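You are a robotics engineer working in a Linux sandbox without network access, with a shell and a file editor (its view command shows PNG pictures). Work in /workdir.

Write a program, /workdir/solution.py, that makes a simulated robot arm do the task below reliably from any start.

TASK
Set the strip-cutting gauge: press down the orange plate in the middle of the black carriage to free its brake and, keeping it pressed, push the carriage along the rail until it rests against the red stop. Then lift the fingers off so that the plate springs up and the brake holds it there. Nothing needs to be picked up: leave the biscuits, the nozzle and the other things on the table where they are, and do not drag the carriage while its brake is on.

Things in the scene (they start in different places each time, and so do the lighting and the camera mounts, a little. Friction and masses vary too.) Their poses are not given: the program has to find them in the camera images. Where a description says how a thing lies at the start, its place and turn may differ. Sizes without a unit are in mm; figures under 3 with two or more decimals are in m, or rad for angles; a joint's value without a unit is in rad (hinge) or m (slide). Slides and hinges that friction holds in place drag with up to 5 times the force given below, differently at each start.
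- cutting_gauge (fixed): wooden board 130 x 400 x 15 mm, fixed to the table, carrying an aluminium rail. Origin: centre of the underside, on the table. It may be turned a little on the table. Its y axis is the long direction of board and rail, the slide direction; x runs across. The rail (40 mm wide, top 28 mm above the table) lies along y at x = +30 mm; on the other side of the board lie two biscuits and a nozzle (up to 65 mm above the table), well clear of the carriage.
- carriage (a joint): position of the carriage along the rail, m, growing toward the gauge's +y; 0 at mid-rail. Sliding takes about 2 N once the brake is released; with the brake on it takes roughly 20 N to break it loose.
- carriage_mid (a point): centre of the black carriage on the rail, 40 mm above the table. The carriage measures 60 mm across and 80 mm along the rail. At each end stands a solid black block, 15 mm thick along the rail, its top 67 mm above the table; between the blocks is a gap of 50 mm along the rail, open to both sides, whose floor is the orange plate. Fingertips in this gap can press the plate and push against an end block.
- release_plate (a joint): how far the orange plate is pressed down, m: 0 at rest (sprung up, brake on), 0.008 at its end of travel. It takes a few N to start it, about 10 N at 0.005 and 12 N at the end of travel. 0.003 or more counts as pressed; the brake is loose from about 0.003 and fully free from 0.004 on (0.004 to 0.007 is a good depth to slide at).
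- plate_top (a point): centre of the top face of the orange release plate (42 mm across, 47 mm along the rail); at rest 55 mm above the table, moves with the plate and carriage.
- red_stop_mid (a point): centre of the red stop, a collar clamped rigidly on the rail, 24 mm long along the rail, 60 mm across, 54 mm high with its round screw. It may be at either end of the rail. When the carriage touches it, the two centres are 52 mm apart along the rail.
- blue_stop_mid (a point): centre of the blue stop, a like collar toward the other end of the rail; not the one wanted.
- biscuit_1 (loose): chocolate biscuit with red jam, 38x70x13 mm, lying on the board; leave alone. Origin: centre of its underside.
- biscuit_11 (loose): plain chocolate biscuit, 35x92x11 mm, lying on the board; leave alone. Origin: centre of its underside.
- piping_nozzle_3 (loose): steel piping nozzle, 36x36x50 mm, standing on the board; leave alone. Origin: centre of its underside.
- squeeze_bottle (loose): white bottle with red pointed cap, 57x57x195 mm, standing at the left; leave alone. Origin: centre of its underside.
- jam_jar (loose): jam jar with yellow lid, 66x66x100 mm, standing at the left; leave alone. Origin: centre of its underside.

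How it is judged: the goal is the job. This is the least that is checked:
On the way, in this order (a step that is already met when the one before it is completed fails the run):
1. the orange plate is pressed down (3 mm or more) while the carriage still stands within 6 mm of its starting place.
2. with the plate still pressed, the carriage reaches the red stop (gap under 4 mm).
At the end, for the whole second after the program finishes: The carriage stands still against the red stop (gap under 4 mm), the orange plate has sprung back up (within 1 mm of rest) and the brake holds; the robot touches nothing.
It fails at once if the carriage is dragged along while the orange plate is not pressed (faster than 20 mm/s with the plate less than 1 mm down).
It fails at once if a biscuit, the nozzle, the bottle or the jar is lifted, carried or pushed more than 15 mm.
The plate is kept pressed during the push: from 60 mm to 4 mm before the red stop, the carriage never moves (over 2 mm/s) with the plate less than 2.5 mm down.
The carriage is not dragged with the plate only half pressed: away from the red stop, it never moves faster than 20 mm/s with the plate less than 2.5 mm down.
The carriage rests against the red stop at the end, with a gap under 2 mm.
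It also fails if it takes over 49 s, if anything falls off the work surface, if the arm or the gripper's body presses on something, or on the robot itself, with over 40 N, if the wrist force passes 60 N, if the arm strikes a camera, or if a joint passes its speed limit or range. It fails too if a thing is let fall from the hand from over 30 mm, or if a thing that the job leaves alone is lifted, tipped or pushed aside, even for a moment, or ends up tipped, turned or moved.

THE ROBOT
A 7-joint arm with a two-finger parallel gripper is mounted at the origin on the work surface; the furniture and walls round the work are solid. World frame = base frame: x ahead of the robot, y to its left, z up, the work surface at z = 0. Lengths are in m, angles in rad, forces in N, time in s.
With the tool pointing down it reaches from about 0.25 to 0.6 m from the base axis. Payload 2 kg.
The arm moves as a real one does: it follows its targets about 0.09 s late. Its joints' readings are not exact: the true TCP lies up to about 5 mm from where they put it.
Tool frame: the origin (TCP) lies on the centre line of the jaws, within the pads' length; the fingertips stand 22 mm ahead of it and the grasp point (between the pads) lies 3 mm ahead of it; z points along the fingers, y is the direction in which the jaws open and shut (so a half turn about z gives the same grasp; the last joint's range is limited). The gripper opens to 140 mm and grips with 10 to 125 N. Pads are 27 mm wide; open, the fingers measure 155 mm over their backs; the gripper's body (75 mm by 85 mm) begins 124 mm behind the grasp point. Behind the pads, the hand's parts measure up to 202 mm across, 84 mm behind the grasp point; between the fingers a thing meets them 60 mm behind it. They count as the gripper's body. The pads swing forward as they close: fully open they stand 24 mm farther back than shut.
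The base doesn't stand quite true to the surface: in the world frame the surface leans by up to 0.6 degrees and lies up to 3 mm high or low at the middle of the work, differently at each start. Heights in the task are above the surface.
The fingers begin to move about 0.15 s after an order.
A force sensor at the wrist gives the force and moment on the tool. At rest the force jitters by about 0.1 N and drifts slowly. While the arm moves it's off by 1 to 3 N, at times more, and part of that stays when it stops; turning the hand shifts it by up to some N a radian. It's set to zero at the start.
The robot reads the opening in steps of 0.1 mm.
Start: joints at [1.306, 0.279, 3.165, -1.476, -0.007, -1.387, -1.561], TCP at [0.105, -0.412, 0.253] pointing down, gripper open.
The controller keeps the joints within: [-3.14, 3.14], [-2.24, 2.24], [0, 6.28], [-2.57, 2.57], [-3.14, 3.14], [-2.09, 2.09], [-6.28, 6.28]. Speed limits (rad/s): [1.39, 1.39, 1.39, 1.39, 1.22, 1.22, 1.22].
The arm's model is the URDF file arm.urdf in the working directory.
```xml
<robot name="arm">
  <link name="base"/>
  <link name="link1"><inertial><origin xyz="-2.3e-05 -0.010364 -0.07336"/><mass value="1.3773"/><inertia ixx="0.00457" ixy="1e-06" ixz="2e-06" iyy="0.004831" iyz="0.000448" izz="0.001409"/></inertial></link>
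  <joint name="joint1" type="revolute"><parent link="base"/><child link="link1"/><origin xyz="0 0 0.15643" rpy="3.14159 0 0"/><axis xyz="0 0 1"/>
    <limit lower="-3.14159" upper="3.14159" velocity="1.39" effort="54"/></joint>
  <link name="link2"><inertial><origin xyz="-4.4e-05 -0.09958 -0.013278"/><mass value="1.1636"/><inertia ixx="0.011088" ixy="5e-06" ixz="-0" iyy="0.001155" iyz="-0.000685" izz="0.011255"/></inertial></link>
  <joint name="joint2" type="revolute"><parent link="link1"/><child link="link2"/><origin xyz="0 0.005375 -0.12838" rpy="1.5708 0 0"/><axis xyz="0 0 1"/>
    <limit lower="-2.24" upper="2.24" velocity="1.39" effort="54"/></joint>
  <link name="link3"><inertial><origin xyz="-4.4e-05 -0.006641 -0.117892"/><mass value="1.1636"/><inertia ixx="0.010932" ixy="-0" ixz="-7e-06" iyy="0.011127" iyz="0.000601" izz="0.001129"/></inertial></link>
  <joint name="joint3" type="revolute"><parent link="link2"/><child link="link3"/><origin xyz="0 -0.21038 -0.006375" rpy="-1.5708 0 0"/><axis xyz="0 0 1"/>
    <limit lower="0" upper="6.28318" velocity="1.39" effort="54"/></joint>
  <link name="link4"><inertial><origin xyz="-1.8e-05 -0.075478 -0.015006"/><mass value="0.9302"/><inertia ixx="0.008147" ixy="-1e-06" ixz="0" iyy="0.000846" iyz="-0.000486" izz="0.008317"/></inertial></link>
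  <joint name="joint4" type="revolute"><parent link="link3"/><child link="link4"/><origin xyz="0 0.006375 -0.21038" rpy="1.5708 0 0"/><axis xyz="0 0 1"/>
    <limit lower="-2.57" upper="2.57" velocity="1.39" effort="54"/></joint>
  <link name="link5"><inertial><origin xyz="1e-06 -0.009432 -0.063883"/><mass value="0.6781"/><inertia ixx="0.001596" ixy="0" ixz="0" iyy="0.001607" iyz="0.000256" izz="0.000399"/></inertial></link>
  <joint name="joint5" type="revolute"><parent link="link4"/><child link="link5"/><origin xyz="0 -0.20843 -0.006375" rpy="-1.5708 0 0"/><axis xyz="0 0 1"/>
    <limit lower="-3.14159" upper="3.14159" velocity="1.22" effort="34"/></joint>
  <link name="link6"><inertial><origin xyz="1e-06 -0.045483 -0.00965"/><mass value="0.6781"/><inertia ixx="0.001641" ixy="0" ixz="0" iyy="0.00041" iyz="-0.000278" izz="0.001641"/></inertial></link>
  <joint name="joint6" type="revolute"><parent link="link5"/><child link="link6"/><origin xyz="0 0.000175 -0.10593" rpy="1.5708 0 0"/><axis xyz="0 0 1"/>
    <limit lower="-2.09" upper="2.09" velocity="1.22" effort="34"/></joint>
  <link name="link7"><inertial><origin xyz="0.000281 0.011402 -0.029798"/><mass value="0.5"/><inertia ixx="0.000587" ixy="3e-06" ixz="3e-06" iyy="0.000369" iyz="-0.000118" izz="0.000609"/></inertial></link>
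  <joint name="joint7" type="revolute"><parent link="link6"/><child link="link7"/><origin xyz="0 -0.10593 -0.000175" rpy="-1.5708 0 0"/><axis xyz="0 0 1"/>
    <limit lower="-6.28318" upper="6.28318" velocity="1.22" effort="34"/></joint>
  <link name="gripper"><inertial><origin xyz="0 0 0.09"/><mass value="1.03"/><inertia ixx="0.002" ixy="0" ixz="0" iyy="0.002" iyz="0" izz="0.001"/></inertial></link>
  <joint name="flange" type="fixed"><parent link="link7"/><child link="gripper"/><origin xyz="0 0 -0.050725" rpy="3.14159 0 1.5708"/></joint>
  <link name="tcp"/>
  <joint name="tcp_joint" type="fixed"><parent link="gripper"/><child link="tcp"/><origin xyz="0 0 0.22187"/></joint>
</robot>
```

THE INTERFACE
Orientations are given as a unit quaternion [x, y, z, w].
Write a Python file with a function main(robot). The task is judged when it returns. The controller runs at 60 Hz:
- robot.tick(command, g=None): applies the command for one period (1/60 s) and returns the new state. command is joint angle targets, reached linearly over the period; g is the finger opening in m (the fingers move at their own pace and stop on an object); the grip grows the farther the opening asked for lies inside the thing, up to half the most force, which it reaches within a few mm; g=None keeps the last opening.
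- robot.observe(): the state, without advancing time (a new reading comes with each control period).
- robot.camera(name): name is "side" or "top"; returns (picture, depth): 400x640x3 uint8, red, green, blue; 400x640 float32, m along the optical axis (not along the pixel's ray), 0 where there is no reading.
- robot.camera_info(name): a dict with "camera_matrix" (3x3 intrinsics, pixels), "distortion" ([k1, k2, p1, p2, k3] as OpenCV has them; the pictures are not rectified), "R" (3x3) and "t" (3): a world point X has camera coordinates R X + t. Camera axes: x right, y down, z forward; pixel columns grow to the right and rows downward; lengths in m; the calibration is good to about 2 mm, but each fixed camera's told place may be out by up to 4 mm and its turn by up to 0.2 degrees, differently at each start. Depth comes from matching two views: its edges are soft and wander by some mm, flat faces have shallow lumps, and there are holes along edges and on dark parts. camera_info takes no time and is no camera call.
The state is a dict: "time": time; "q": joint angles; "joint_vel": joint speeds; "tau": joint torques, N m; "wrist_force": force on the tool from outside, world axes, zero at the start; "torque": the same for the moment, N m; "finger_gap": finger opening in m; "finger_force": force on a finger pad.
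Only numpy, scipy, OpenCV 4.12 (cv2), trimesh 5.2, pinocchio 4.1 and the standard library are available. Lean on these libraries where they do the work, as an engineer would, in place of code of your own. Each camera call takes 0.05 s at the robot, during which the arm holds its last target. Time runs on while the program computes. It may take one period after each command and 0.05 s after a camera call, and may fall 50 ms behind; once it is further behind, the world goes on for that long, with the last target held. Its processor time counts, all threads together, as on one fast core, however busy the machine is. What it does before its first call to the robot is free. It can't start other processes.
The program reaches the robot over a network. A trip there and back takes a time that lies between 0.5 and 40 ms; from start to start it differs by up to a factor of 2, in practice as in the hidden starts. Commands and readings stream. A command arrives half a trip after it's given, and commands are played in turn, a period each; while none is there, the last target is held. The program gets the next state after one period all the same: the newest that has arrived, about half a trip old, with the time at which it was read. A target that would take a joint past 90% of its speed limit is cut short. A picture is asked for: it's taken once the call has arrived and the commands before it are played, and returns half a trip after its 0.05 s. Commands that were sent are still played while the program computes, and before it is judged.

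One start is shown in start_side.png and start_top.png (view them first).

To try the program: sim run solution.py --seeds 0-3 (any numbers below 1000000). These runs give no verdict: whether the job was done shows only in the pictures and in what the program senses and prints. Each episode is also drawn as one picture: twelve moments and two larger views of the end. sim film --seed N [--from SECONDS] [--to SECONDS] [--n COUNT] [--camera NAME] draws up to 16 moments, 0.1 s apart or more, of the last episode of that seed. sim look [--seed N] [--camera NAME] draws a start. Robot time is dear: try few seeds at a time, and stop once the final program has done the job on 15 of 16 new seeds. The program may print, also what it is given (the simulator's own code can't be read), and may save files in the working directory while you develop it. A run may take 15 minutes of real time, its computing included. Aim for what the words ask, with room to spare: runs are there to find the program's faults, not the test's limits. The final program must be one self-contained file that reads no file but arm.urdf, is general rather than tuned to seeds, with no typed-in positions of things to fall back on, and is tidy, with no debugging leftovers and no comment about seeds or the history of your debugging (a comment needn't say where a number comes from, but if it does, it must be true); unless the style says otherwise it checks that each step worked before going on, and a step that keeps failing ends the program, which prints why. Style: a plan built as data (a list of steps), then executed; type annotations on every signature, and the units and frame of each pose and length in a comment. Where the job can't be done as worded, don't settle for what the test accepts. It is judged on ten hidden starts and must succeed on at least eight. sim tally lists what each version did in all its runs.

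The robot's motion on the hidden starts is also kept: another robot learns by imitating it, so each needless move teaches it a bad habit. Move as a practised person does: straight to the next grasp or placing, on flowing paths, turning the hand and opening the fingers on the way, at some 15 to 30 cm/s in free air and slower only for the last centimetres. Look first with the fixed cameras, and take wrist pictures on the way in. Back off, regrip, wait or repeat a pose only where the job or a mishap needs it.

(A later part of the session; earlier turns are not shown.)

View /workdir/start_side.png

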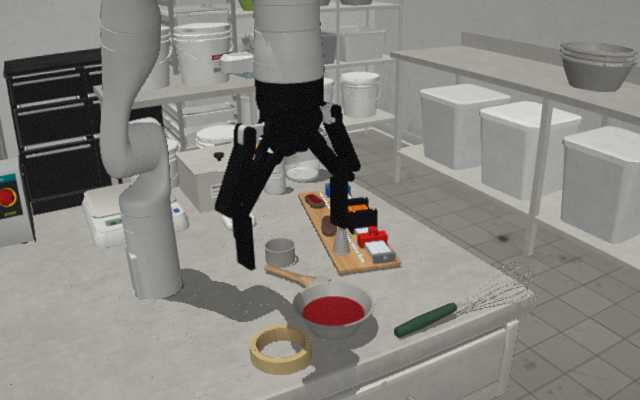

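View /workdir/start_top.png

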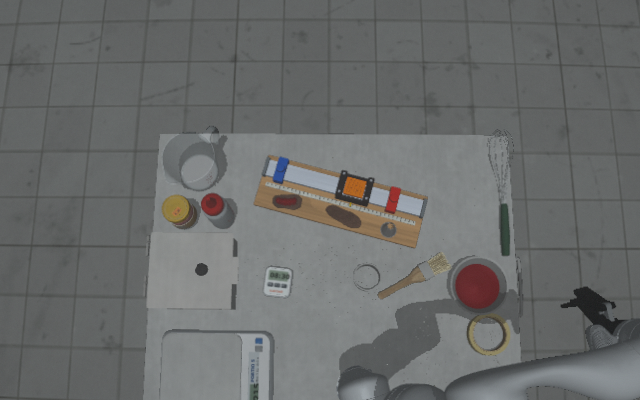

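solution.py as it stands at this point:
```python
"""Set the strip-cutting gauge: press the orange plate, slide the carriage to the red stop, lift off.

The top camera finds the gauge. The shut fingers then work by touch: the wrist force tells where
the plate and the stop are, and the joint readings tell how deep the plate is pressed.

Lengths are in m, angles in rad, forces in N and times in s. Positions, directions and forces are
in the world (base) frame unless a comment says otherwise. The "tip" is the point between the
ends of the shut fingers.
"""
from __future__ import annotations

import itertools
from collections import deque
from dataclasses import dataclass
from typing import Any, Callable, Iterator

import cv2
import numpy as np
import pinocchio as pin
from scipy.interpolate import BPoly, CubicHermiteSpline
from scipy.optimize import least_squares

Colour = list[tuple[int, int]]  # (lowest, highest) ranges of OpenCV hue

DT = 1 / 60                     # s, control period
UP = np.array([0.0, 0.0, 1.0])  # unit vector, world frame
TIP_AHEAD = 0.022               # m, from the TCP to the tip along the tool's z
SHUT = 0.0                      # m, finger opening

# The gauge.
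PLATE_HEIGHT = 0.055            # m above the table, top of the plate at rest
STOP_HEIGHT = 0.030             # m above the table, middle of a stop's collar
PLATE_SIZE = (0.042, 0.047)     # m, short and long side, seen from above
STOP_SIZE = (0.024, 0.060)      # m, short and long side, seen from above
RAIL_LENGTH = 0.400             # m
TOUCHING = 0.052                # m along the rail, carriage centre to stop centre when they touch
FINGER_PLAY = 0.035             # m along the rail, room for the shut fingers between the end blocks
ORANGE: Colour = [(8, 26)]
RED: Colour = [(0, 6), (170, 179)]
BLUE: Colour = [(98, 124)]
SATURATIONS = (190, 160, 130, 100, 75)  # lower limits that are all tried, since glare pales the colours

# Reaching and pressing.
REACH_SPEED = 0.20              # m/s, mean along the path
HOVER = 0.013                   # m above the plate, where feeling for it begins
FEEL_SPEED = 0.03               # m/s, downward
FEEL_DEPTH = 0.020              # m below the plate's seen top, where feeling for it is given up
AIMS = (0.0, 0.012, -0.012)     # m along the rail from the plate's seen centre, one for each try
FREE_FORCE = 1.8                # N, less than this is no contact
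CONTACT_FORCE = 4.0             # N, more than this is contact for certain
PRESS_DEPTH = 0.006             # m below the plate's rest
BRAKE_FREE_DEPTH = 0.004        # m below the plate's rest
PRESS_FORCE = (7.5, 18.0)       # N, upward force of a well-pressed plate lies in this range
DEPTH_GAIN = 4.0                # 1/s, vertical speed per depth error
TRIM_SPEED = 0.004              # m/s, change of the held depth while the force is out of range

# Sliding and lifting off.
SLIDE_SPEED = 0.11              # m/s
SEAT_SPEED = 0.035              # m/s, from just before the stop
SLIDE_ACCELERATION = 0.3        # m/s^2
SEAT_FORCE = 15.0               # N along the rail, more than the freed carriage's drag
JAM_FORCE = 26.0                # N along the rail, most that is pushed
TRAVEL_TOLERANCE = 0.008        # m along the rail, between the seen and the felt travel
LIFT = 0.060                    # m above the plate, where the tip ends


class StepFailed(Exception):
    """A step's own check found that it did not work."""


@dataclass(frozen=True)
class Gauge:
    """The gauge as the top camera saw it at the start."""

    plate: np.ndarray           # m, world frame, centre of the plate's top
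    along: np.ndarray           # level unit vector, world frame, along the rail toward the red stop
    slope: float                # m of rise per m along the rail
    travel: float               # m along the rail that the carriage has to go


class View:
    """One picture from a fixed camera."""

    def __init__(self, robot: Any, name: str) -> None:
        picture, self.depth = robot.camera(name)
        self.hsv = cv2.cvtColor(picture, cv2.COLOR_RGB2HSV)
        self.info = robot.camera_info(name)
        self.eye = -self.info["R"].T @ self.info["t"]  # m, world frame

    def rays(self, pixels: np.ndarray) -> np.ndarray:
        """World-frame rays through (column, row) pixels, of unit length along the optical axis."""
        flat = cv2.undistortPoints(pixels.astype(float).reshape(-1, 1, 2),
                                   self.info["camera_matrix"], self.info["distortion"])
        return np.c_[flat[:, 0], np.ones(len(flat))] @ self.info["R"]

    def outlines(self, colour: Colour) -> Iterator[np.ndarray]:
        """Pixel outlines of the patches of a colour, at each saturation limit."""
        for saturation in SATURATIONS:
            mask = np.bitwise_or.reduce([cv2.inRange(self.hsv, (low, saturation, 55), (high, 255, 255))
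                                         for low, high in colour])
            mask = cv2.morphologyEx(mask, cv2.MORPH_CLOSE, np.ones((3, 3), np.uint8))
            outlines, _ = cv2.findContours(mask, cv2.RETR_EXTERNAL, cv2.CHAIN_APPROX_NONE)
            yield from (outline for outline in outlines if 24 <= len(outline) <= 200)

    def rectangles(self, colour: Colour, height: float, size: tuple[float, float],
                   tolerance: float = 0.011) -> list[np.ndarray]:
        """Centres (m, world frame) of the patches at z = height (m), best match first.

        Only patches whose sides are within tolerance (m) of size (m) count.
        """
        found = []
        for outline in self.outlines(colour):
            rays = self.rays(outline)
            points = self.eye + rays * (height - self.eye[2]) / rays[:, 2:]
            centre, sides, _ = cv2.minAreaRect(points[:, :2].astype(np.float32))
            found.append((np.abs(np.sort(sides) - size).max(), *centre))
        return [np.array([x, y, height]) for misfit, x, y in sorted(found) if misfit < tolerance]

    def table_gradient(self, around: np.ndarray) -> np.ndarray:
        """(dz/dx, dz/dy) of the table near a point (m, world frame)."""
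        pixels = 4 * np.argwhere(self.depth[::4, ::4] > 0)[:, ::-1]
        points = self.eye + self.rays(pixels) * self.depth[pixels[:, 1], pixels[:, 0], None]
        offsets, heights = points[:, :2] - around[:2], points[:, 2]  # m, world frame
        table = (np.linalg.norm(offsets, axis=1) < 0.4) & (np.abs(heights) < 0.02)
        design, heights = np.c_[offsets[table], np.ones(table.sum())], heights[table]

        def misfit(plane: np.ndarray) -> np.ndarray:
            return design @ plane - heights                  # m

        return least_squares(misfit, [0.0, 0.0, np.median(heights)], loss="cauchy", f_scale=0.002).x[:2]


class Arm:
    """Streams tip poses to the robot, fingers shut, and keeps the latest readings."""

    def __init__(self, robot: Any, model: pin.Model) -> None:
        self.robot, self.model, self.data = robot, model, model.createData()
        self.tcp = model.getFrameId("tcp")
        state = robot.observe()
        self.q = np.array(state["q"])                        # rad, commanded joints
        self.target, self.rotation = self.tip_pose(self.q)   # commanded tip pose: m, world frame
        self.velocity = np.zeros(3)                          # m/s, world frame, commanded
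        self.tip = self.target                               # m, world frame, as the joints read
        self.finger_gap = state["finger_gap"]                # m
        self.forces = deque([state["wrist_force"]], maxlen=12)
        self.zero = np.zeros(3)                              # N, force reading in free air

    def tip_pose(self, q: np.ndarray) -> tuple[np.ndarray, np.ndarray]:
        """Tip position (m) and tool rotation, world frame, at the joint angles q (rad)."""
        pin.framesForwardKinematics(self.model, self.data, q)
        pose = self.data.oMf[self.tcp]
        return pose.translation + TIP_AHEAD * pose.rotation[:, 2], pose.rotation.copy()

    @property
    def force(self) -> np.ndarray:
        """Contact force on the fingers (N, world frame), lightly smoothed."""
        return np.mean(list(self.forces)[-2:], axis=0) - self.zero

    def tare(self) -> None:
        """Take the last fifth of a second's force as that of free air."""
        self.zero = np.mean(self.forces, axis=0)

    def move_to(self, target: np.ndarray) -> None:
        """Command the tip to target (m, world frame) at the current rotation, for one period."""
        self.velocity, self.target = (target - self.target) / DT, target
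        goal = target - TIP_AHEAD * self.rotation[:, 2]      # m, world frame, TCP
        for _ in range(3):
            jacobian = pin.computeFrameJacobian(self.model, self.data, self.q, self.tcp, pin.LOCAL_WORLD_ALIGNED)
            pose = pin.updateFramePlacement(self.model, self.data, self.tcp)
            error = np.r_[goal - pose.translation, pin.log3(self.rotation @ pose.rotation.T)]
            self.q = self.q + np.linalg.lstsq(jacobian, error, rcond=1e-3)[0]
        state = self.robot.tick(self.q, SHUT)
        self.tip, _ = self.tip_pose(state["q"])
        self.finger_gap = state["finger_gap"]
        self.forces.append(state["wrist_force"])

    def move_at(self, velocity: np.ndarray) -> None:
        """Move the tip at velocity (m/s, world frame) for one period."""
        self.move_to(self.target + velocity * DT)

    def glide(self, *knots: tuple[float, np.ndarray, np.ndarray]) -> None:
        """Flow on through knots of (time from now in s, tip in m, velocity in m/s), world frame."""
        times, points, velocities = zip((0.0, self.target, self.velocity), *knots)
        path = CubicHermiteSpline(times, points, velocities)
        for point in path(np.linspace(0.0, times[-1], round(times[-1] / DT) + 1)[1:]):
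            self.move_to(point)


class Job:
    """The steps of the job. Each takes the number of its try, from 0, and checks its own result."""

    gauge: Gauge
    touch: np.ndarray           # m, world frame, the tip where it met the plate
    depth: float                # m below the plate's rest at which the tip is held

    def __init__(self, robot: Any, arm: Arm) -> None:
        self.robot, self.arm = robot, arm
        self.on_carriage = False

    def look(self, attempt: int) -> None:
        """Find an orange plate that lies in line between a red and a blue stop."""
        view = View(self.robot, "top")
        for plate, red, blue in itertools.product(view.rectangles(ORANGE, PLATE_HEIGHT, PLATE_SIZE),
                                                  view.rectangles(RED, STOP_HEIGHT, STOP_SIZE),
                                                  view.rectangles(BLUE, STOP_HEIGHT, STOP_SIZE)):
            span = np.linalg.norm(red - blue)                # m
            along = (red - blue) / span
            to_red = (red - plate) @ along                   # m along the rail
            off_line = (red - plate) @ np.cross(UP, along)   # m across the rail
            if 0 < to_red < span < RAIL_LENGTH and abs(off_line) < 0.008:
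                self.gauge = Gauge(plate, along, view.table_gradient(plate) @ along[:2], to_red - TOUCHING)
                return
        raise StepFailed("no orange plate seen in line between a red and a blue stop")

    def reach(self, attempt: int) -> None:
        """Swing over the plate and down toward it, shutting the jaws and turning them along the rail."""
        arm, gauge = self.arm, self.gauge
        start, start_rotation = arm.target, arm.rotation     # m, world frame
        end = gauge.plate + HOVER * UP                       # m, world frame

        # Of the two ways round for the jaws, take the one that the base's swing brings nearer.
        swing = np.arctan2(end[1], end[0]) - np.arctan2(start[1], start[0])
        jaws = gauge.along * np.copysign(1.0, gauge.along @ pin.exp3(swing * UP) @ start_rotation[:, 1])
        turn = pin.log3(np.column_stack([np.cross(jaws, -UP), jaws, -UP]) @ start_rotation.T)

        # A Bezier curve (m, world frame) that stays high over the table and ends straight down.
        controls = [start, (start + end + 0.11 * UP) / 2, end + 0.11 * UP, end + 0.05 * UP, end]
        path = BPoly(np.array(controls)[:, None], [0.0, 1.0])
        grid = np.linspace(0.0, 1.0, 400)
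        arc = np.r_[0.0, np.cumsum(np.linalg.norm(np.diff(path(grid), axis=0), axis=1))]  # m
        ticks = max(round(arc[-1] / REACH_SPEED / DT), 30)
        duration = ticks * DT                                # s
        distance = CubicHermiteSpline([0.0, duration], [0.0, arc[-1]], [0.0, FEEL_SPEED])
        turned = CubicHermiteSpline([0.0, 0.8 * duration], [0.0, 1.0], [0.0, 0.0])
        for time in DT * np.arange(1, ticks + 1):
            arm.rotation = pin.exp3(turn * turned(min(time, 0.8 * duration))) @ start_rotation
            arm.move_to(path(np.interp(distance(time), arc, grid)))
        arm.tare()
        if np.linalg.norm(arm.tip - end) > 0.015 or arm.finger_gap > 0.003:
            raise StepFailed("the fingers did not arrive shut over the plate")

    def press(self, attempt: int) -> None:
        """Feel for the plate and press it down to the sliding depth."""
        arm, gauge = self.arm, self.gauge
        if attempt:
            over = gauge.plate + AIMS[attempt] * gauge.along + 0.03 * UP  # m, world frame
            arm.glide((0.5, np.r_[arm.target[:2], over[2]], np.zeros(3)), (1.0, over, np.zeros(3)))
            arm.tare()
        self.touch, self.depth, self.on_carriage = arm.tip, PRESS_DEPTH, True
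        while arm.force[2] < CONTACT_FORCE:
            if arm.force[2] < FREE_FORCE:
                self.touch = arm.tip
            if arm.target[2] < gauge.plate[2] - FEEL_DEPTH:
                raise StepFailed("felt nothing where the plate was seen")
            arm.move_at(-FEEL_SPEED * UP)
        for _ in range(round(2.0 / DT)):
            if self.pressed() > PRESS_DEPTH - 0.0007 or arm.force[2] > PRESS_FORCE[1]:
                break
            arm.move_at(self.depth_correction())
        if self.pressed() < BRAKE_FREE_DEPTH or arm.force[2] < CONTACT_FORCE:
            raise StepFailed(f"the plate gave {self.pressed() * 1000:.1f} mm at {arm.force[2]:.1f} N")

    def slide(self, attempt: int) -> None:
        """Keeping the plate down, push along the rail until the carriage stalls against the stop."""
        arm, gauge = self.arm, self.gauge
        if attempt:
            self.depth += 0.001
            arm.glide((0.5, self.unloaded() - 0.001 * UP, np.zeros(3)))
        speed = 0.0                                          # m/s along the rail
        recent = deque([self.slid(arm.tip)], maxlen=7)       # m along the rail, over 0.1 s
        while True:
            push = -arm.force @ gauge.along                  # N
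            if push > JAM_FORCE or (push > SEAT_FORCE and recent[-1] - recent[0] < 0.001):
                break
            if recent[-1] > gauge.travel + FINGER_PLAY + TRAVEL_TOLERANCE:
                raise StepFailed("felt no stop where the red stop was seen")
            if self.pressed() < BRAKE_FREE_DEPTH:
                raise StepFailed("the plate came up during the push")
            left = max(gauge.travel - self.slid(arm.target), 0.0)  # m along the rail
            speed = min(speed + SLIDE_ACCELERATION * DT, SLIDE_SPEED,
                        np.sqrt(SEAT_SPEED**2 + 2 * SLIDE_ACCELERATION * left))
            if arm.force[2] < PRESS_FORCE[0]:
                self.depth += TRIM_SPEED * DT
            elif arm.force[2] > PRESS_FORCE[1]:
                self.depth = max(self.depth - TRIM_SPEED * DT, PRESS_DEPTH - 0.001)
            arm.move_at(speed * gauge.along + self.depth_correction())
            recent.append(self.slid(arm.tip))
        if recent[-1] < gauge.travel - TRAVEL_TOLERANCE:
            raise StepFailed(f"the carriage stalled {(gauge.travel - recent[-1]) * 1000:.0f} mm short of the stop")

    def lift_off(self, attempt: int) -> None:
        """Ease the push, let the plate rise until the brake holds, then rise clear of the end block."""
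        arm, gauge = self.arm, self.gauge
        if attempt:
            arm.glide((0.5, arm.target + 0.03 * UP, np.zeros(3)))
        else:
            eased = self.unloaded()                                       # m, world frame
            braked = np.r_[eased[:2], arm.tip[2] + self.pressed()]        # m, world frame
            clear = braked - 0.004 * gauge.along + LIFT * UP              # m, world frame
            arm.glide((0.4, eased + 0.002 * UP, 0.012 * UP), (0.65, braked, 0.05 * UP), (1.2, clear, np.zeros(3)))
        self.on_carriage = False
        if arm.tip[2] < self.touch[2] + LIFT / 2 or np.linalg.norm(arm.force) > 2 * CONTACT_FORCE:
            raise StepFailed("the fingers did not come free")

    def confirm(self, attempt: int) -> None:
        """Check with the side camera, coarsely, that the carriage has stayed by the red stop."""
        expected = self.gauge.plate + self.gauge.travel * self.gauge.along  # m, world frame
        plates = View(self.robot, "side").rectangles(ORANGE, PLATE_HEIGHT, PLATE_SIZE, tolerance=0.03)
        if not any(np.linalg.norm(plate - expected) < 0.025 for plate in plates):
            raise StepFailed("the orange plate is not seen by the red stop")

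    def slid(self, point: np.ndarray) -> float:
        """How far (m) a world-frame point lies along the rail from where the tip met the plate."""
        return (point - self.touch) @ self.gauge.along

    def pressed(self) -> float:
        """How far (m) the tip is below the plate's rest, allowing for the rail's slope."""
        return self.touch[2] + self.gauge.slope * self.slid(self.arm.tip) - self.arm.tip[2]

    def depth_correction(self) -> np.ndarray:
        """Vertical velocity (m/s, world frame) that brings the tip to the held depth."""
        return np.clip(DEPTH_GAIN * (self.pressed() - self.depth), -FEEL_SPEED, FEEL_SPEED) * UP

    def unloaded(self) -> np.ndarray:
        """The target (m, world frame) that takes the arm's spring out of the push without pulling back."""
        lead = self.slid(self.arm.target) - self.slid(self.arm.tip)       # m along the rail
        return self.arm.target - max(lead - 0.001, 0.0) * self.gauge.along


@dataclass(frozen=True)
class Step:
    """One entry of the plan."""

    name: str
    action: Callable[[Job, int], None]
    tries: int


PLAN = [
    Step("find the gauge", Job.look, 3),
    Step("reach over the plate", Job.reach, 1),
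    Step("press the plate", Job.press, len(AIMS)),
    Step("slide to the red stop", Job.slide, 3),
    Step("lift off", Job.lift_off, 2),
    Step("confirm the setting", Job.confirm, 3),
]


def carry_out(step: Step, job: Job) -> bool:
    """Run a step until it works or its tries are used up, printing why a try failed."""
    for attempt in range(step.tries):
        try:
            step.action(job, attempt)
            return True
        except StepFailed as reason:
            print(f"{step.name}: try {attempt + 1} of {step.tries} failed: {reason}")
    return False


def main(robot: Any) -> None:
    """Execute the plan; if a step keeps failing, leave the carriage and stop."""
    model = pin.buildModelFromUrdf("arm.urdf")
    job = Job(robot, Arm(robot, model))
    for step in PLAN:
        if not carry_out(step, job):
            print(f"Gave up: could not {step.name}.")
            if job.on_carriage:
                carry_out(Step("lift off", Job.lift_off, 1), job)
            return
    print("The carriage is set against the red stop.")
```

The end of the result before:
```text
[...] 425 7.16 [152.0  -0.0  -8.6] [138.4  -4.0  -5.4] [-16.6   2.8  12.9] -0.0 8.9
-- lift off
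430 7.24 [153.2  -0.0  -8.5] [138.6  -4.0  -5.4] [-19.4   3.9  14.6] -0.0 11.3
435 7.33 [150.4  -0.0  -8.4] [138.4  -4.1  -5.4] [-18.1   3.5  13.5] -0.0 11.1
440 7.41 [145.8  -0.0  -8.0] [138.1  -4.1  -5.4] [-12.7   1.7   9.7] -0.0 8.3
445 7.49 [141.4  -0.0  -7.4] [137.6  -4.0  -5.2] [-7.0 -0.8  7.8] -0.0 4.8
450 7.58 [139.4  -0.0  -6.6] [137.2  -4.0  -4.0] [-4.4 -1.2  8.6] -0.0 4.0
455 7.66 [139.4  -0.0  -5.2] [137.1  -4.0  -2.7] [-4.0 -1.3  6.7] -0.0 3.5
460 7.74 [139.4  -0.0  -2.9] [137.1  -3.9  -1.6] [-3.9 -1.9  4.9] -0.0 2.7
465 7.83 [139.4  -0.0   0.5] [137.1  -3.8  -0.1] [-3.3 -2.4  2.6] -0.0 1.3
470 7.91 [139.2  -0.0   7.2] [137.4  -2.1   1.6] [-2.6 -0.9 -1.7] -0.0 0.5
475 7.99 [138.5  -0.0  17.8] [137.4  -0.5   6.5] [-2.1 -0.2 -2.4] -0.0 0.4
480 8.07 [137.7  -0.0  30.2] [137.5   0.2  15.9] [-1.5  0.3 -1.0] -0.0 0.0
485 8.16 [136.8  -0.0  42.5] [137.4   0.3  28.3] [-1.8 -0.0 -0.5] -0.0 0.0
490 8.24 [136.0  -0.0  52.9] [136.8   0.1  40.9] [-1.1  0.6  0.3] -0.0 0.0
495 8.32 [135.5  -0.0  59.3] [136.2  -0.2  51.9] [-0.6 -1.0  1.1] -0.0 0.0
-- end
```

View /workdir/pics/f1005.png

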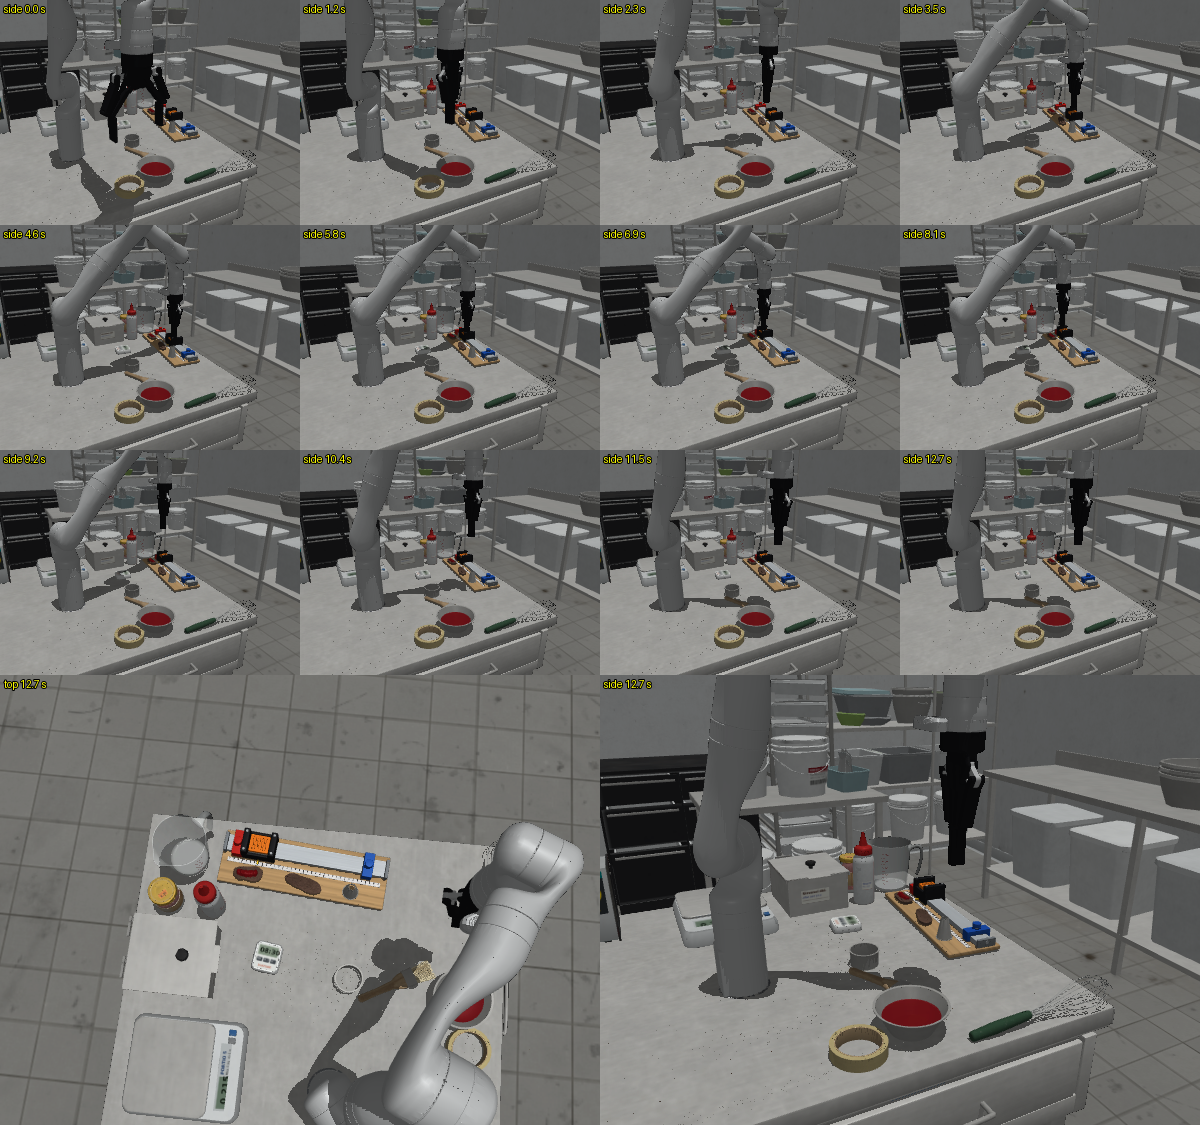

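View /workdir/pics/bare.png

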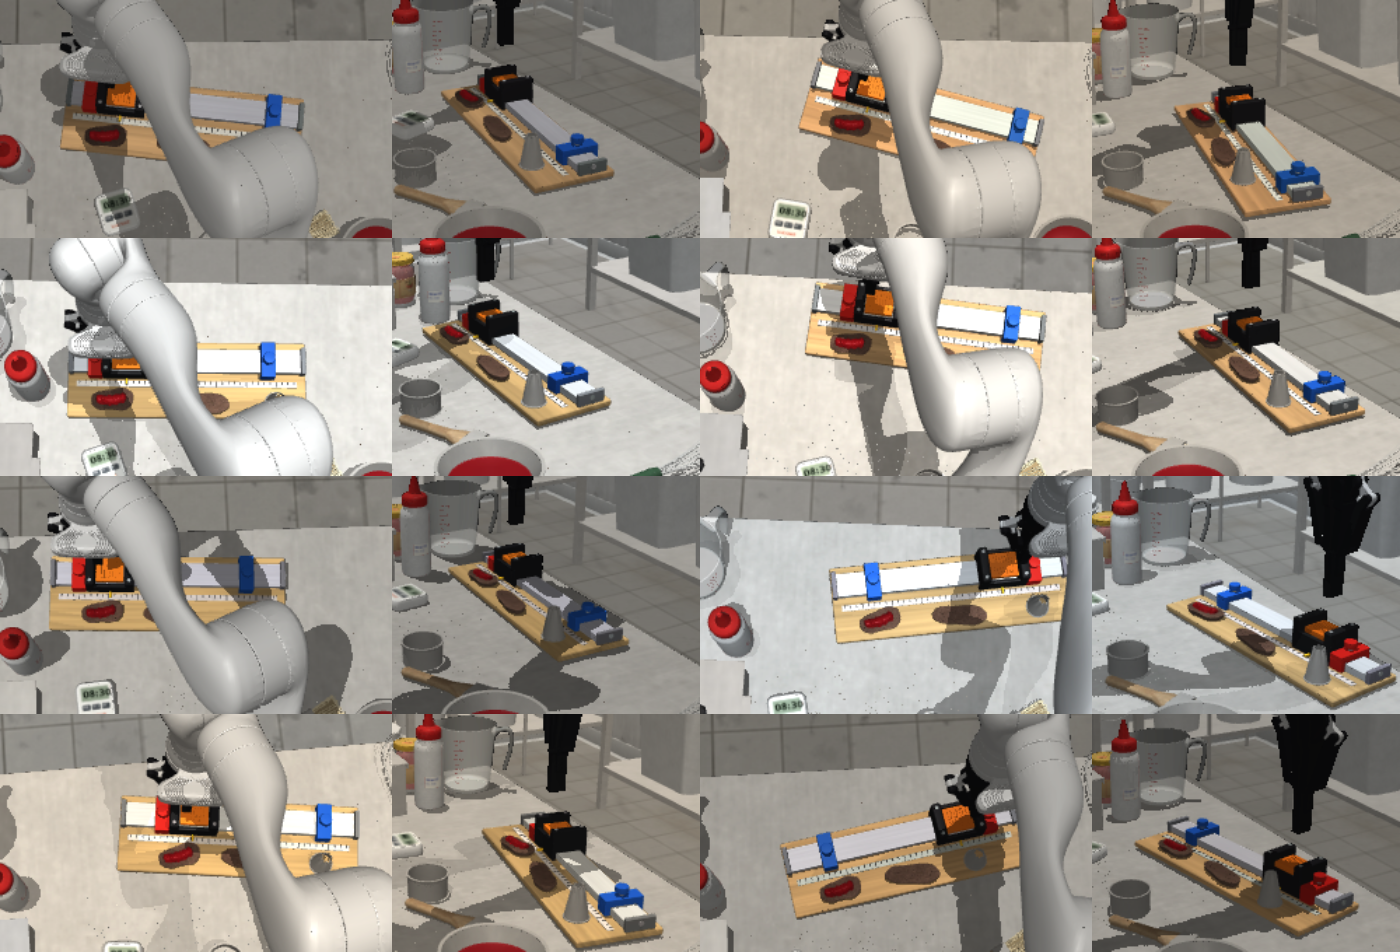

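```bash
cd /workdir; sim run dev.py --seeds 1012 | grep -v drawn; cat > t3.py <<'E'
import pickle,glob,numpy as np,solution as S,cv2
np.set_printoptions(precision=0,suppress=True)
class R:
    def __init__(s,p): s.p=p
    def camera(s,n): return s.p[1]
    def camera_info(s,n): return s.p[2]
for fn in sorted(glob.glob('old/log_*')+glob.glob('data/log_*'),key=lambda f:f[-17:]):
    L=pickle.load(open(fn,'rb'));g=L['extra']['g'];X=g['plate']+g['travel']*g['along']
    v=S.View(R([p for p in L['pics'] if p[0]=='side'][0]),'side');o=[]
    for ol in v.outlines(S.ORANGE):
        r=v.rays(ol);P=v.eye+r*(.055-v.eye[2])/r[:,2:];c,s,_=cv2.minAreaRect(P[:,:2].astype(np.float32))
        d=np.linalg.norm(c-X[:2])
        if d<.06:o.append((round(d*1e3),np.sort(s)*1e3,len(ol)))
    print(fn[-10:-4],o)
E
python3 t3.py; python3 summ.py "$(ls data/log_* | tail -1)" 2>&1 | head -1
```

```text
seed 1012: ran (12.22 s)
  peaks (forces smoothed over 0.04 s; joint_speed as a share of its limit): {'wrist_N': 23.56, 'joint_speed': 0.59}
  printed:
    confirm the setting: try 1 of 3 failed: the orange plate is not seen by the red stop
    confirm the setting: try 2 of 3 failed: the orange plate is not seen by the red stop
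    confirm the setting: try 3 of 3 failed: the orange plate is not seen by the red stop
    Gave up: could not confirm the setting.
    /workdir/data/log_1799214533458.pkl
1 run
039869 [(6, array([48., 53.]), 44), (4, array([53., 54.]), 47), (4, array([53., 54.]), 47), (4, array([53., 54.]), 46), (4, array([53., 54.]), 48)]
040267 [(12, array([41., 62.]), 50), (12, array([49., 52.]), 51), (14, array([49., 57.]), 52), (13, array([51., 55.]), 54), (13, array([51., 55.]), 54)]
041083 [(4, array([35., 53.]), 48), (1, array([46., 52.]), 54), (0, array([48., 58.]), 54), (1, array([52., 60.]), 57), (1, array([52., 60.]), 57)]
041871 [(8, array([50., 57.]), 54), (9, array([53., 56.]), 55), (12, array([44., 73.]), 56), (11, array([45., 71.]), 57), (12, array([45., 73.]), 57)]
162337 [(13, array([42., 71.]), 48), (14, array([43., 71.]), 48), (13, array([43., 72.]), 49), (13, array([43., 72.]), 49), (13, array([43., 72.]), 49)]
348939 [(6, array([40., 63.]), 51), (6, array([40., 66.]), 52), (6, array([40., 66.]), 52), (6, array([40., 66.]), 52), (6, array([40., 66.]), 52)]
349377 [(13, array([43., 72.]), 47), (15, array([43., 80.]), 48), (15, array([43., 80.]), 49), (15, array([43., 80.]), 48), (14, array([44., 78.]), 49)]
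350093 [(12, array([40., 72.]), 42), (12, array([40., 72.]), 43), (11, array([41., 73.]), 45), (11, array([41., 73.]), 46), (10, array([43., 72.]), 46)]
351548 [(5, array([37., 44.]), 37), (5, array([37., 44.]), 37), (5, array([37., 44.]), 37), (5, array([37., 44.]), 37), (5, array([37., 44.]), 37)]
408226 [(9, array([16., 42.]), 40), (9, array([26., 43.]), 43), (9, array([26., 43.]), 44), (11, array([32., 45.]), 46)]
408642 [(10, array([21., 40.]), 38), (10, array([35., 47.]), 45), (12, array([38., 61.]), 47), (10, array([51., 54.]), 50), (11, array([43., 66.]), 52)]
411614 [(10, array([34., 42.]), 40), (13, array([36., 62.]), 45), (15, array([38., 63.]), 45), (15, array([38., 63.]), 45), (15, array([42., 70.]), 49)]
412396 [(7, array([49., 55.]), 56), (7, array([53., 56.]), 59), (7, array([54., 55.]), 58), (7, array([54., 55.]), 58), (7, array([55., 55.]), 59)]
425175 [(8, array([36., 65.]), 43), (9, array([38., 65.]), 45), (9, array([40., 70.]), 46), (9, array([40., 70.]), 46), (9, array([40., 70.]), 45)]
426963 [(6, array([31., 46.]), 52), (5, array([31., 47.]), 54), (5, array([31., 47.]), 54), (5, array([31., 47.]), 54), (5, array([31., 47.]), 54)]
427427 [(21, array([34., 67.]), 38), (19, array([36., 72.]), 38), (19, array([36., 72.]), 38), (18, array([37., 72.]), 39), (18, array([37., 72.]), 39)]
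428724 [(9, array([27., 46.]), 37), (9, array([27., 50.]), 39), (9, array([27., 50.]), 40), (9, array([27., 50.]), 40), (9, array([27., 50.]), 40)]
533458 [(28, array([38., 68.]), 41), (27, array([39., 68.]), 42), (27, array([39., 69.]), 42), (27, array([39., 69.]), 42), (26, array([40., 73.]), 43)]
533458 T 3.6/4.5/6.6/8.0 touchz 3.9 travel 91 extra 20.6 depth 5.4..6.3 Fz 9.1..14.0 drag 7.3 peak 18.4 pull 0.6 gaps 0 short 1.0 vq 0.43 side 26
```

```bash
cd /workdir; python3 - <<'E'
s=open('solution.py').read()
a=s.index('        plates = View(self.robot, "side")');b=s.index('            raise StepFailed("the orange plate is not seen')
s=s[:a]+'''        view = View(self.robot, "side")
        sight = (expected - view.eye) / np.linalg.norm(expected - view.eye)
        plates = view.rectangles(ORANGE, PLATE_HEIGHT, PLATE_SIZE, tolerance=0.04)
        # This camera's low angle makes distance along its line of sight unsure, so only the rest counts.
        if not any(np.linalg.norm(np.cross(plate - expected, sight)) < 0.016 for plate in plates):
'''+s[b:]
open('solution.py','w').write(s)
E
cat > t4.py <<'E'
import pickle,glob,numpy as np,solution as S,dataclasses as dc
class R:
    def __init__(s,p): s.p=p
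    def camera(s,n): return s.p[1]
    def camera_info(s,n): return s.p[2]
def ok(j):
    try: j.confirm(0); return 1
    except S.StepFailed: return 0
r=[]
for fn in sorted(glob.glob('old/log_*')+glob.glob('data/log_*'),key=lambda f:f[-17:]):
    L=pickle.load(open(fn,'rb'));g=S.Gauge(**L['extra']['g']);j=S.Job(R([p for p in L['pics'] if p[0]=='side'][0]),None)
    j.gauge=g;a=ok(j);j.gauge=dc.replace(g,travel=g.travel+.05);r.append((a,ok(j)))
print('accepted when right / when 50 mm short:',np.sum(r,0),'of',len(r))
E
python3 t4.py; sim run solution.py --seeds 1012,1016,1017,1018; sim tally; python3 - <<'E'
import cv2,numpy as np,glob,os
L=[cv2.imread(max(glob.glob(f'pics/film_*_{s}.png'),key=os.path.getmtime)) for s in (1012,1016,1017,1018)]
T=[np.hstack([cv2.resize(i[790:960,190:470],None,fx=1.4,fy=1.4),cv2.resize(i[830:1000,840:1060],None,fx=1.4,fy=1.4)]) for i in L]
cv2.imwrite('pics/bare.png',np.vstack([np.hstack(T[i:i+2]) for i in range(0,4,2)]))
E
sed -n 20,135p solution.py
```

View /workdir/pics/bare.png

```text
accepted when right / when 50 mm short: [17  2] of 18
seed 1012: ran (9.29 s)
  peaks (forces smoothed over 0.04 s; joint_speed as a share of its limit): {'wrist_N': 23.56, 'joint_speed': 0.43}
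  printed:
    confirm the setting: try 1 of 3 failed: the orange plate is not seen by the red stop
    confirm the setting: try 2 of 3 failed: the orange plate is not seen by the red stop
    confirm the setting: try 3 of 3 failed: the orange plate is not seen by the red stop
    Gave up: could not confirm the setting.
seed 1016: ran (8.55 s)
  peaks (forces smoothed over 0.04 s; joint_speed as a share of its limit): {'wrist_N': 20.86, 'joint_speed': 0.39}
  printed:
    The carriage is set against the red stop.
seed 1017: ran (8.92 s)
  peaks (forces smoothed over 0.04 s; joint_speed as a share of its limit): {'wrist_N': 20.06, 'joint_speed': 0.43}
  printed:
    The carriage is set against the red stop.
seed 1018: ran (9.27 s)
  peaks (forces smoothed over 0.04 s; joint_speed as a share of its limit): {'wrist_N': 23.13, 'joint_speed': 0.41}
  printed:
    The carriage is set against the red stop.
seed 1012 drawn, picture: /workdir/pics/film_38_1012.png
seed 1016 drawn, picture: /workdir/pics/film_38_1016.png
seed 1017 drawn, picture: /workdir/pics/film_38_1017.png
seed 1018 drawn, picture: /workdir/pics/film_38_1018.png
4 run
version 1, cap.py: 6 runs, on seeds 0-5; peak wrist force 0 N, highest fall 0 mm, largest shift of a thing to be left alone 0 mm
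version 2, dev.py: 2 runs, on seeds 0-1; peak wrist force 24 N, highest fall 0 mm, largest shift of a thing to be left alone 0 mm
version 3, dev.py: 4 runs, on seeds 2-5; peak wrist force 23 N, highest fall 0 mm, largest shift of a thing to be left alone 0 mm
version 4, dev_inj.py: 1 runs, on seeds 6; peak wrist force 24 N, highest fall 0 mm, largest shift of a thing to be left alone 0 mm
version 5, dev.py: 4 runs, on seeds 51,62,73,79; peak wrist force 25 N, highest fall 0 mm, largest shift of a thing to be left alone 0 mm
version 6, dev.py: 9 runs, on seeds 1000-1007,1012; peak wrist force 24 N, highest fall 0 mm, largest shift of a thing to be left alone 0 mm
version 7, solution.py: 8 runs, on seeds 1008-1015; peak wrist force 24 N, highest fall 0 mm, largest shift of a thing to be left alone 0 mm
version 8, solution.py as it stands: 4 runs, on seeds 1012,1016-1018; peak wrist force 24 N, highest fall 0 mm, largest shift of a thing to be left alone 0 mm
from scipy.interpolate import BPoly, CubicHermiteSpline
from scipy.optimize import least_squares

Colour = list[tuple[int, int]]  # (lowest, highest) ranges of OpenCV hue

DT = 1 / 60                     # s, control period
UP = np.array([0.0, 0.0, 1.0])  # unit vector, world frame
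TIP_AHEAD = 0.022               # m, from the TCP to the tip along the tool's z
SHUT = 0.0                      # m, finger opening

# The gauge.
PLATE_HEIGHT = 0.055            # m above the table, top of the plate at rest
STOP_HEIGHT = 0.030             # m above the table, middle of a stop's collar
PLATE_SIZE = (0.042, 0.047)     # m, short and long side, seen from above
STOP_SIZE = (0.024, 0.060)      # m, short and long side, seen from above
RAIL_LENGTH = 0.400             # m
TOUCHING = 0.052                # m along the rail, carriage centre to stop centre when they touch
FINGER_PLAY = 0.035             # m along the rail, room for the shut fingers between the end blocks
ORANGE: Colour = [(8, 26)]
RED: Colour = [(0, 6), (170, 179)]
BLUE: Colour = [(98, 124)]
SATURATIONS = (190, 160, 130, 100, 75)  # lower limits that are all tried, since glare pales the colours

# Reaching and pressing.
REACH_SPEED = 0.20              # m/s, mean along the path
HOVER = 0.013                   # m above the plate, where feeling for it begins
FEEL_SPEED = 0.03               # m/s, downward
FEEL_DEPTH = 0.020              # m below the plate's seen top, where feeling for it is given up
AIMS = (0.0, 0.012, -0.012)     # m along the rail from the plate's seen centre, one for each try
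FREE_FORCE = 1.8                # N, less than this is no contact
CONTACT_FORCE = 4.0             # N, more than this is contact for certain
PRESS_DEPTH = 0.006             # m below the plate's rest
BRAKE_FREE_DEPTH = 0.004        # m below the plate's rest
PRESS_FORCE = (7.5, 18.0)       # N, upward force of a well-pressed plate lies in this range
DEPTH_GAIN = 4.0                # 1/s, vertical speed per depth error
TRIM_SPEED = 0.004              # m/s, change of the held depth while the force is out of range

# Sliding and lifting off.
SLIDE_SPEED = 0.11              # m/s
SEAT_SPEED = 0.035              # m/s, from just before the stop
SLIDE_ACCELERATION = 0.3        # m/s^2
SEAT_FORCE = 15.0               # N along the rail, more than the freed carriage's drag
JAM_FORCE = 26.0                # N along the rail, most that is pushed
TRAVEL_TOLERANCE = 0.008        # m along the rail, between the seen and the felt travel
LIFT = 0.060                    # m above the plate, where the tip ends


class StepFailed(Exception):
    """A step's own check found that it did not work."""


@dataclass(frozen=True)
class Gauge:
    """The gauge as the top camera saw it at the start."""

    plate: np.ndarray           # m, world frame, centre of the plate's top
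    along: np.ndarray           # level unit vector, world frame, along the rail toward the red stop
    slope: float                # m of rise per m along the rail
    travel: float               # m along the rail that the carriage has to go


class View:
    """One picture from a fixed camera."""

    def __init__(self, robot: Any, name: str) -> None:
        picture, self.depth = robot.camera(name)
        self.hsv = cv2.cvtColor(picture, cv2.COLOR_RGB2HSV)
        self.info = robot.camera_info(name)
        self.eye = -self.info["R"].T @ self.info["t"]  # m, world frame

    def rays(self, pixels: np.ndarray) -> np.ndarray:
        """World-frame rays through (column, row) pixels, of unit length along the optical axis."""
        flat = cv2.undistortPoints(pixels.astype(float).reshape(-1, 1, 2),
                                   self.info["camera_matrix"], self.info["distortion"])
        return np.c_[flat[:, 0], np.ones(len(flat))] @ self.info["R"]

    def outlines(self, colour: Colour) -> Iterator[np.ndarray]:
        """Pixel outlines of the patches of a colour, at each saturation limit."""
        for saturation in SATURATIONS:
            mask = np.bitwise_or.reduce([cv2.inRange(self.hsv, (low, saturation, 55), (high, 255, 255))
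                                         for low, high in colour])
            mask = cv2.morphologyEx(mask, cv2.MORPH_CLOSE, np.ones((3, 3), np.uint8))
            outlines, _ = cv2.findContours(mask, cv2.RETR_EXTERNAL, cv2.CHAIN_APPROX_NONE)
            yield from (outline for outline in outlines if 24 <= len(outline) <= 200)

    def rectangles(self, colour: Colour, height: float, size: tuple[float, float],
                   tolerance: float = 0.011) -> list[np.ndarray]:
        """Centres (m, world frame) of the patches at z = height (m), best match first.

        Only patches whose sides are within tolerance (m) of size (m) count.
        """
        found = []
        for outline in self.outlines(colour):
            rays = self.rays(outline)
            points = self.eye + rays * (height - self.eye[2]) / rays[:, 2:]
            centre, sides, _ = cv2.minAreaRect(points[:, :2].astype(np.float32))
            found.append((np.abs(np.sort(sides) - size).max(), *centre))
        return [np.array([x, y, height]) for misfit, x, y in sorted(found) if misfit < tolerance]

    def table_gradient(self, around: np.ndarray) -> np.ndarray:
        """(dz/dx, dz/dy) of the table near a point (m, world frame)."""
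        pixels = 4 * np.argwhere(self.depth[::4, ::4] > 0)[:, ::-1]
        points = self.eye + self.rays(pixels) * self.depth[pixels[:, 1], pixels[:, 0], None]
        offsets, heights = points[:, :2] - around[:2], points[:, 2]  # m, world frame
        table = (np.linalg.norm(offsets, axis=1) < 0.4) & (np.abs(heights) < 0.02)
        design, heights = np.c_[offsets[table], np.ones(table.sum())], heights[table]

        def misfit(plane: np.ndarray) -> np.ndarray:
            return design @ plane - heights                  # m

        return least_squares(misfit, [0.0, 0.0, np.median(heights)], loss="cauchy", f_scale=0.002).x[:2]


class Arm:
    """Streams tip poses to the robot, fingers shut, and keeps the latest readings."""
```

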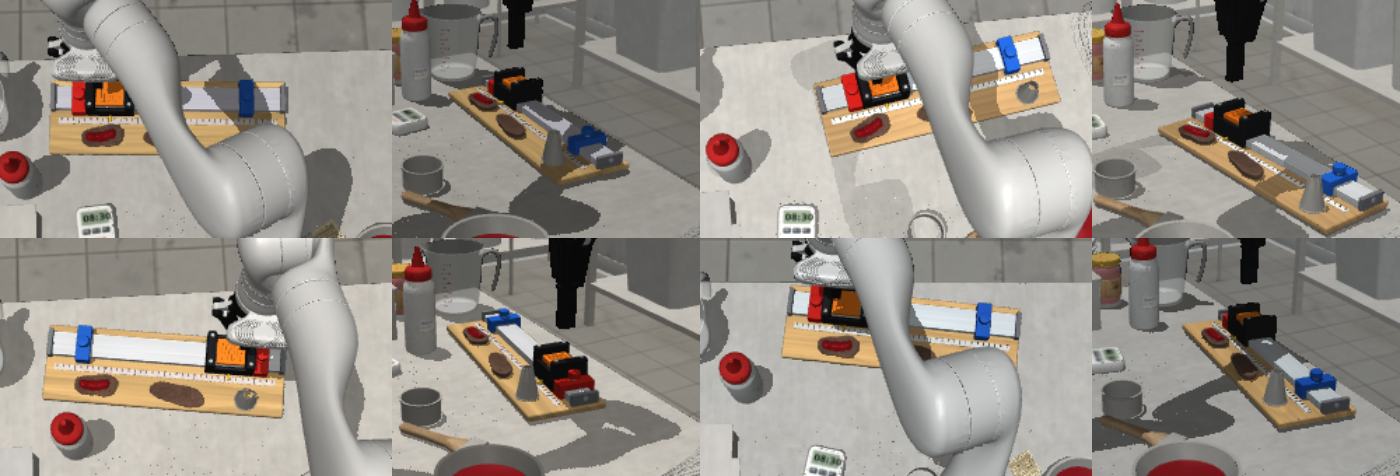

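```bash
cd /workdir; cat > t5.py <<'E'
import pickle,glob,numpy as np,solution as S
class R:
    def __init__(s,p): s.p=p
    def camera(s,n): return s.p[1]
    def camera_info(s,n): return s.p[2]
for fn in sorted(glob.glob('old/log_*')+glob.glob('data/log_*'),key=lambda f:f[-17:]):
    L=pickle.load(open(fn,'rb'));g=S.Gauge(**L['extra']['g']);v=S.View(R([p for p in L['pics'] if p[0]=='side'][0]),'side')
    P=v.rectangles(S.ORANGE,.055,S.PLATE_SIZE,.04);o=[]
    for e in (0,g.travel):
        X=g.plate+(g.travel+e)*g.along;s=(X-v.eye)/np.linalg.norm(X-v.eye)
        o.append(round(min(np.linalg.norm(np.cross(p-X,s)) for p in P)*1e3,1))
    print(fn[-10:-4],o)
E
python3 t5.py
```

```text
039869 [np.float64(4.4), np.float64(31.5)]
040267 [np.float64(6.6), np.float64(81.1)]
041083 [np.float64(0.4), np.float64(82.3)]
041871 [np.float64(7.4), np.float64(80.5)]
162337 [np.float64(9.6), np.float64(65.3)]
348939 [np.float64(6.1), np.float64(51.2)]
349377 [np.float64(9.2), np.float64(34.8)]
350093 [np.float64(9.5), np.float64(32.6)]
351548 [np.float64(3.1), np.float64(45.7)]
408226 [np.float64(7.5), np.float64(53.6)]
408642 [np.float64(7.0), np.float64(73.3)]
411614 [np.float64(9.0), np.float64(28.2)]
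412396 [np.float64(7.0), np.float64(78.2)]
425175 [np.float64(7.9), np.float64(51.5)]
426963 [np.float64(4.9), np.float64(52.8)]
427427 [np.float64(10.2), np.float64(44.9)]
428724 [np.float64(8.1), np.float64(37.8)]
533458 [np.float64(17.7), np.float64(33.0)]
```

```bash
cd /workdir; sed -i 's/sight)) < 0.016 for/sight)) < 0.022 for/' solution.py; python3 t4.py; sim run solution.py --seeds 1012,1019; mkdir -p dev; mv an.py cap.py clr.py dev.py dev_inj.py p.py summ.py t*.py v.py data old dev/; rm -rf __pycache__; ls; python3 - <<'E'
import cv2,numpy as np,glob,os
L=[cv2.imread(max(glob.glob(f'pics/film_*_{s}.png'),key=os.path.getmtime)) for s in (1012,1019)]
cv2.imwrite('pics/bare.png',np.hstack([np.hstack([cv2.resize(i[790:960,190:470],None,fx=1.4,fy=1.4),cv2.resize(i[830:1000,840:1060],None,fx=1.4,fy=1.4)]) for i in L]))
E
sim tally | tail -1
```

View /workdir/pics/bare.png

```text
accepted when right / when 50 mm short: [18  5] of 18
seed 1012: ran (9.17 s)
  peaks (forces smoothed over 0.04 s; joint_speed as a share of its limit): {'wrist_N': 23.56, 'joint_speed': 0.43}
  printed:
    The carriage is set against the red stop.
seed 1019: ran (8.9 s)
  peaks (forces smoothed over 0.04 s; joint_speed as a share of its limit): {'wrist_N': 20.85, 'joint_speed': 0.38}
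  printed:
    The carriage is set against the red stop.
seed 1012 drawn, picture: /workdir/pics/film_40_1012.png
seed 1019 drawn, picture: /workdir/pics/film_40_1019.png
2 run
arm.urdf
dev
pics
solution.py
start_side.png
start_top.png
version 9, solution.py as it stands: 2 runs, on seeds 1012,1019; peak wrist force 24 N, highest fall 0 mm, largest shift of a thing to be left alone 0 mm
```

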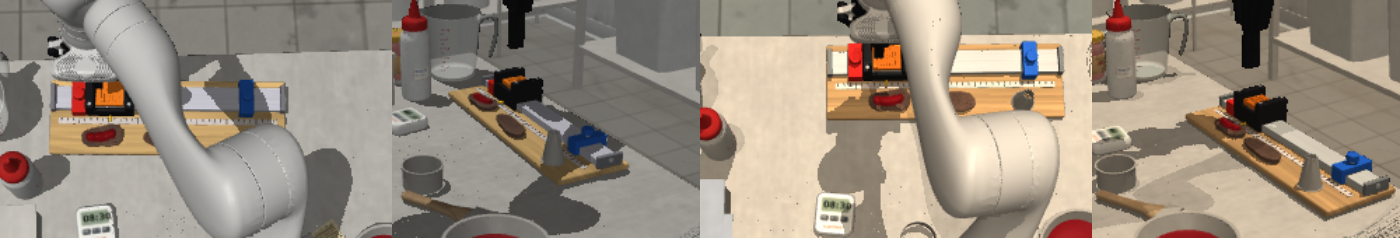

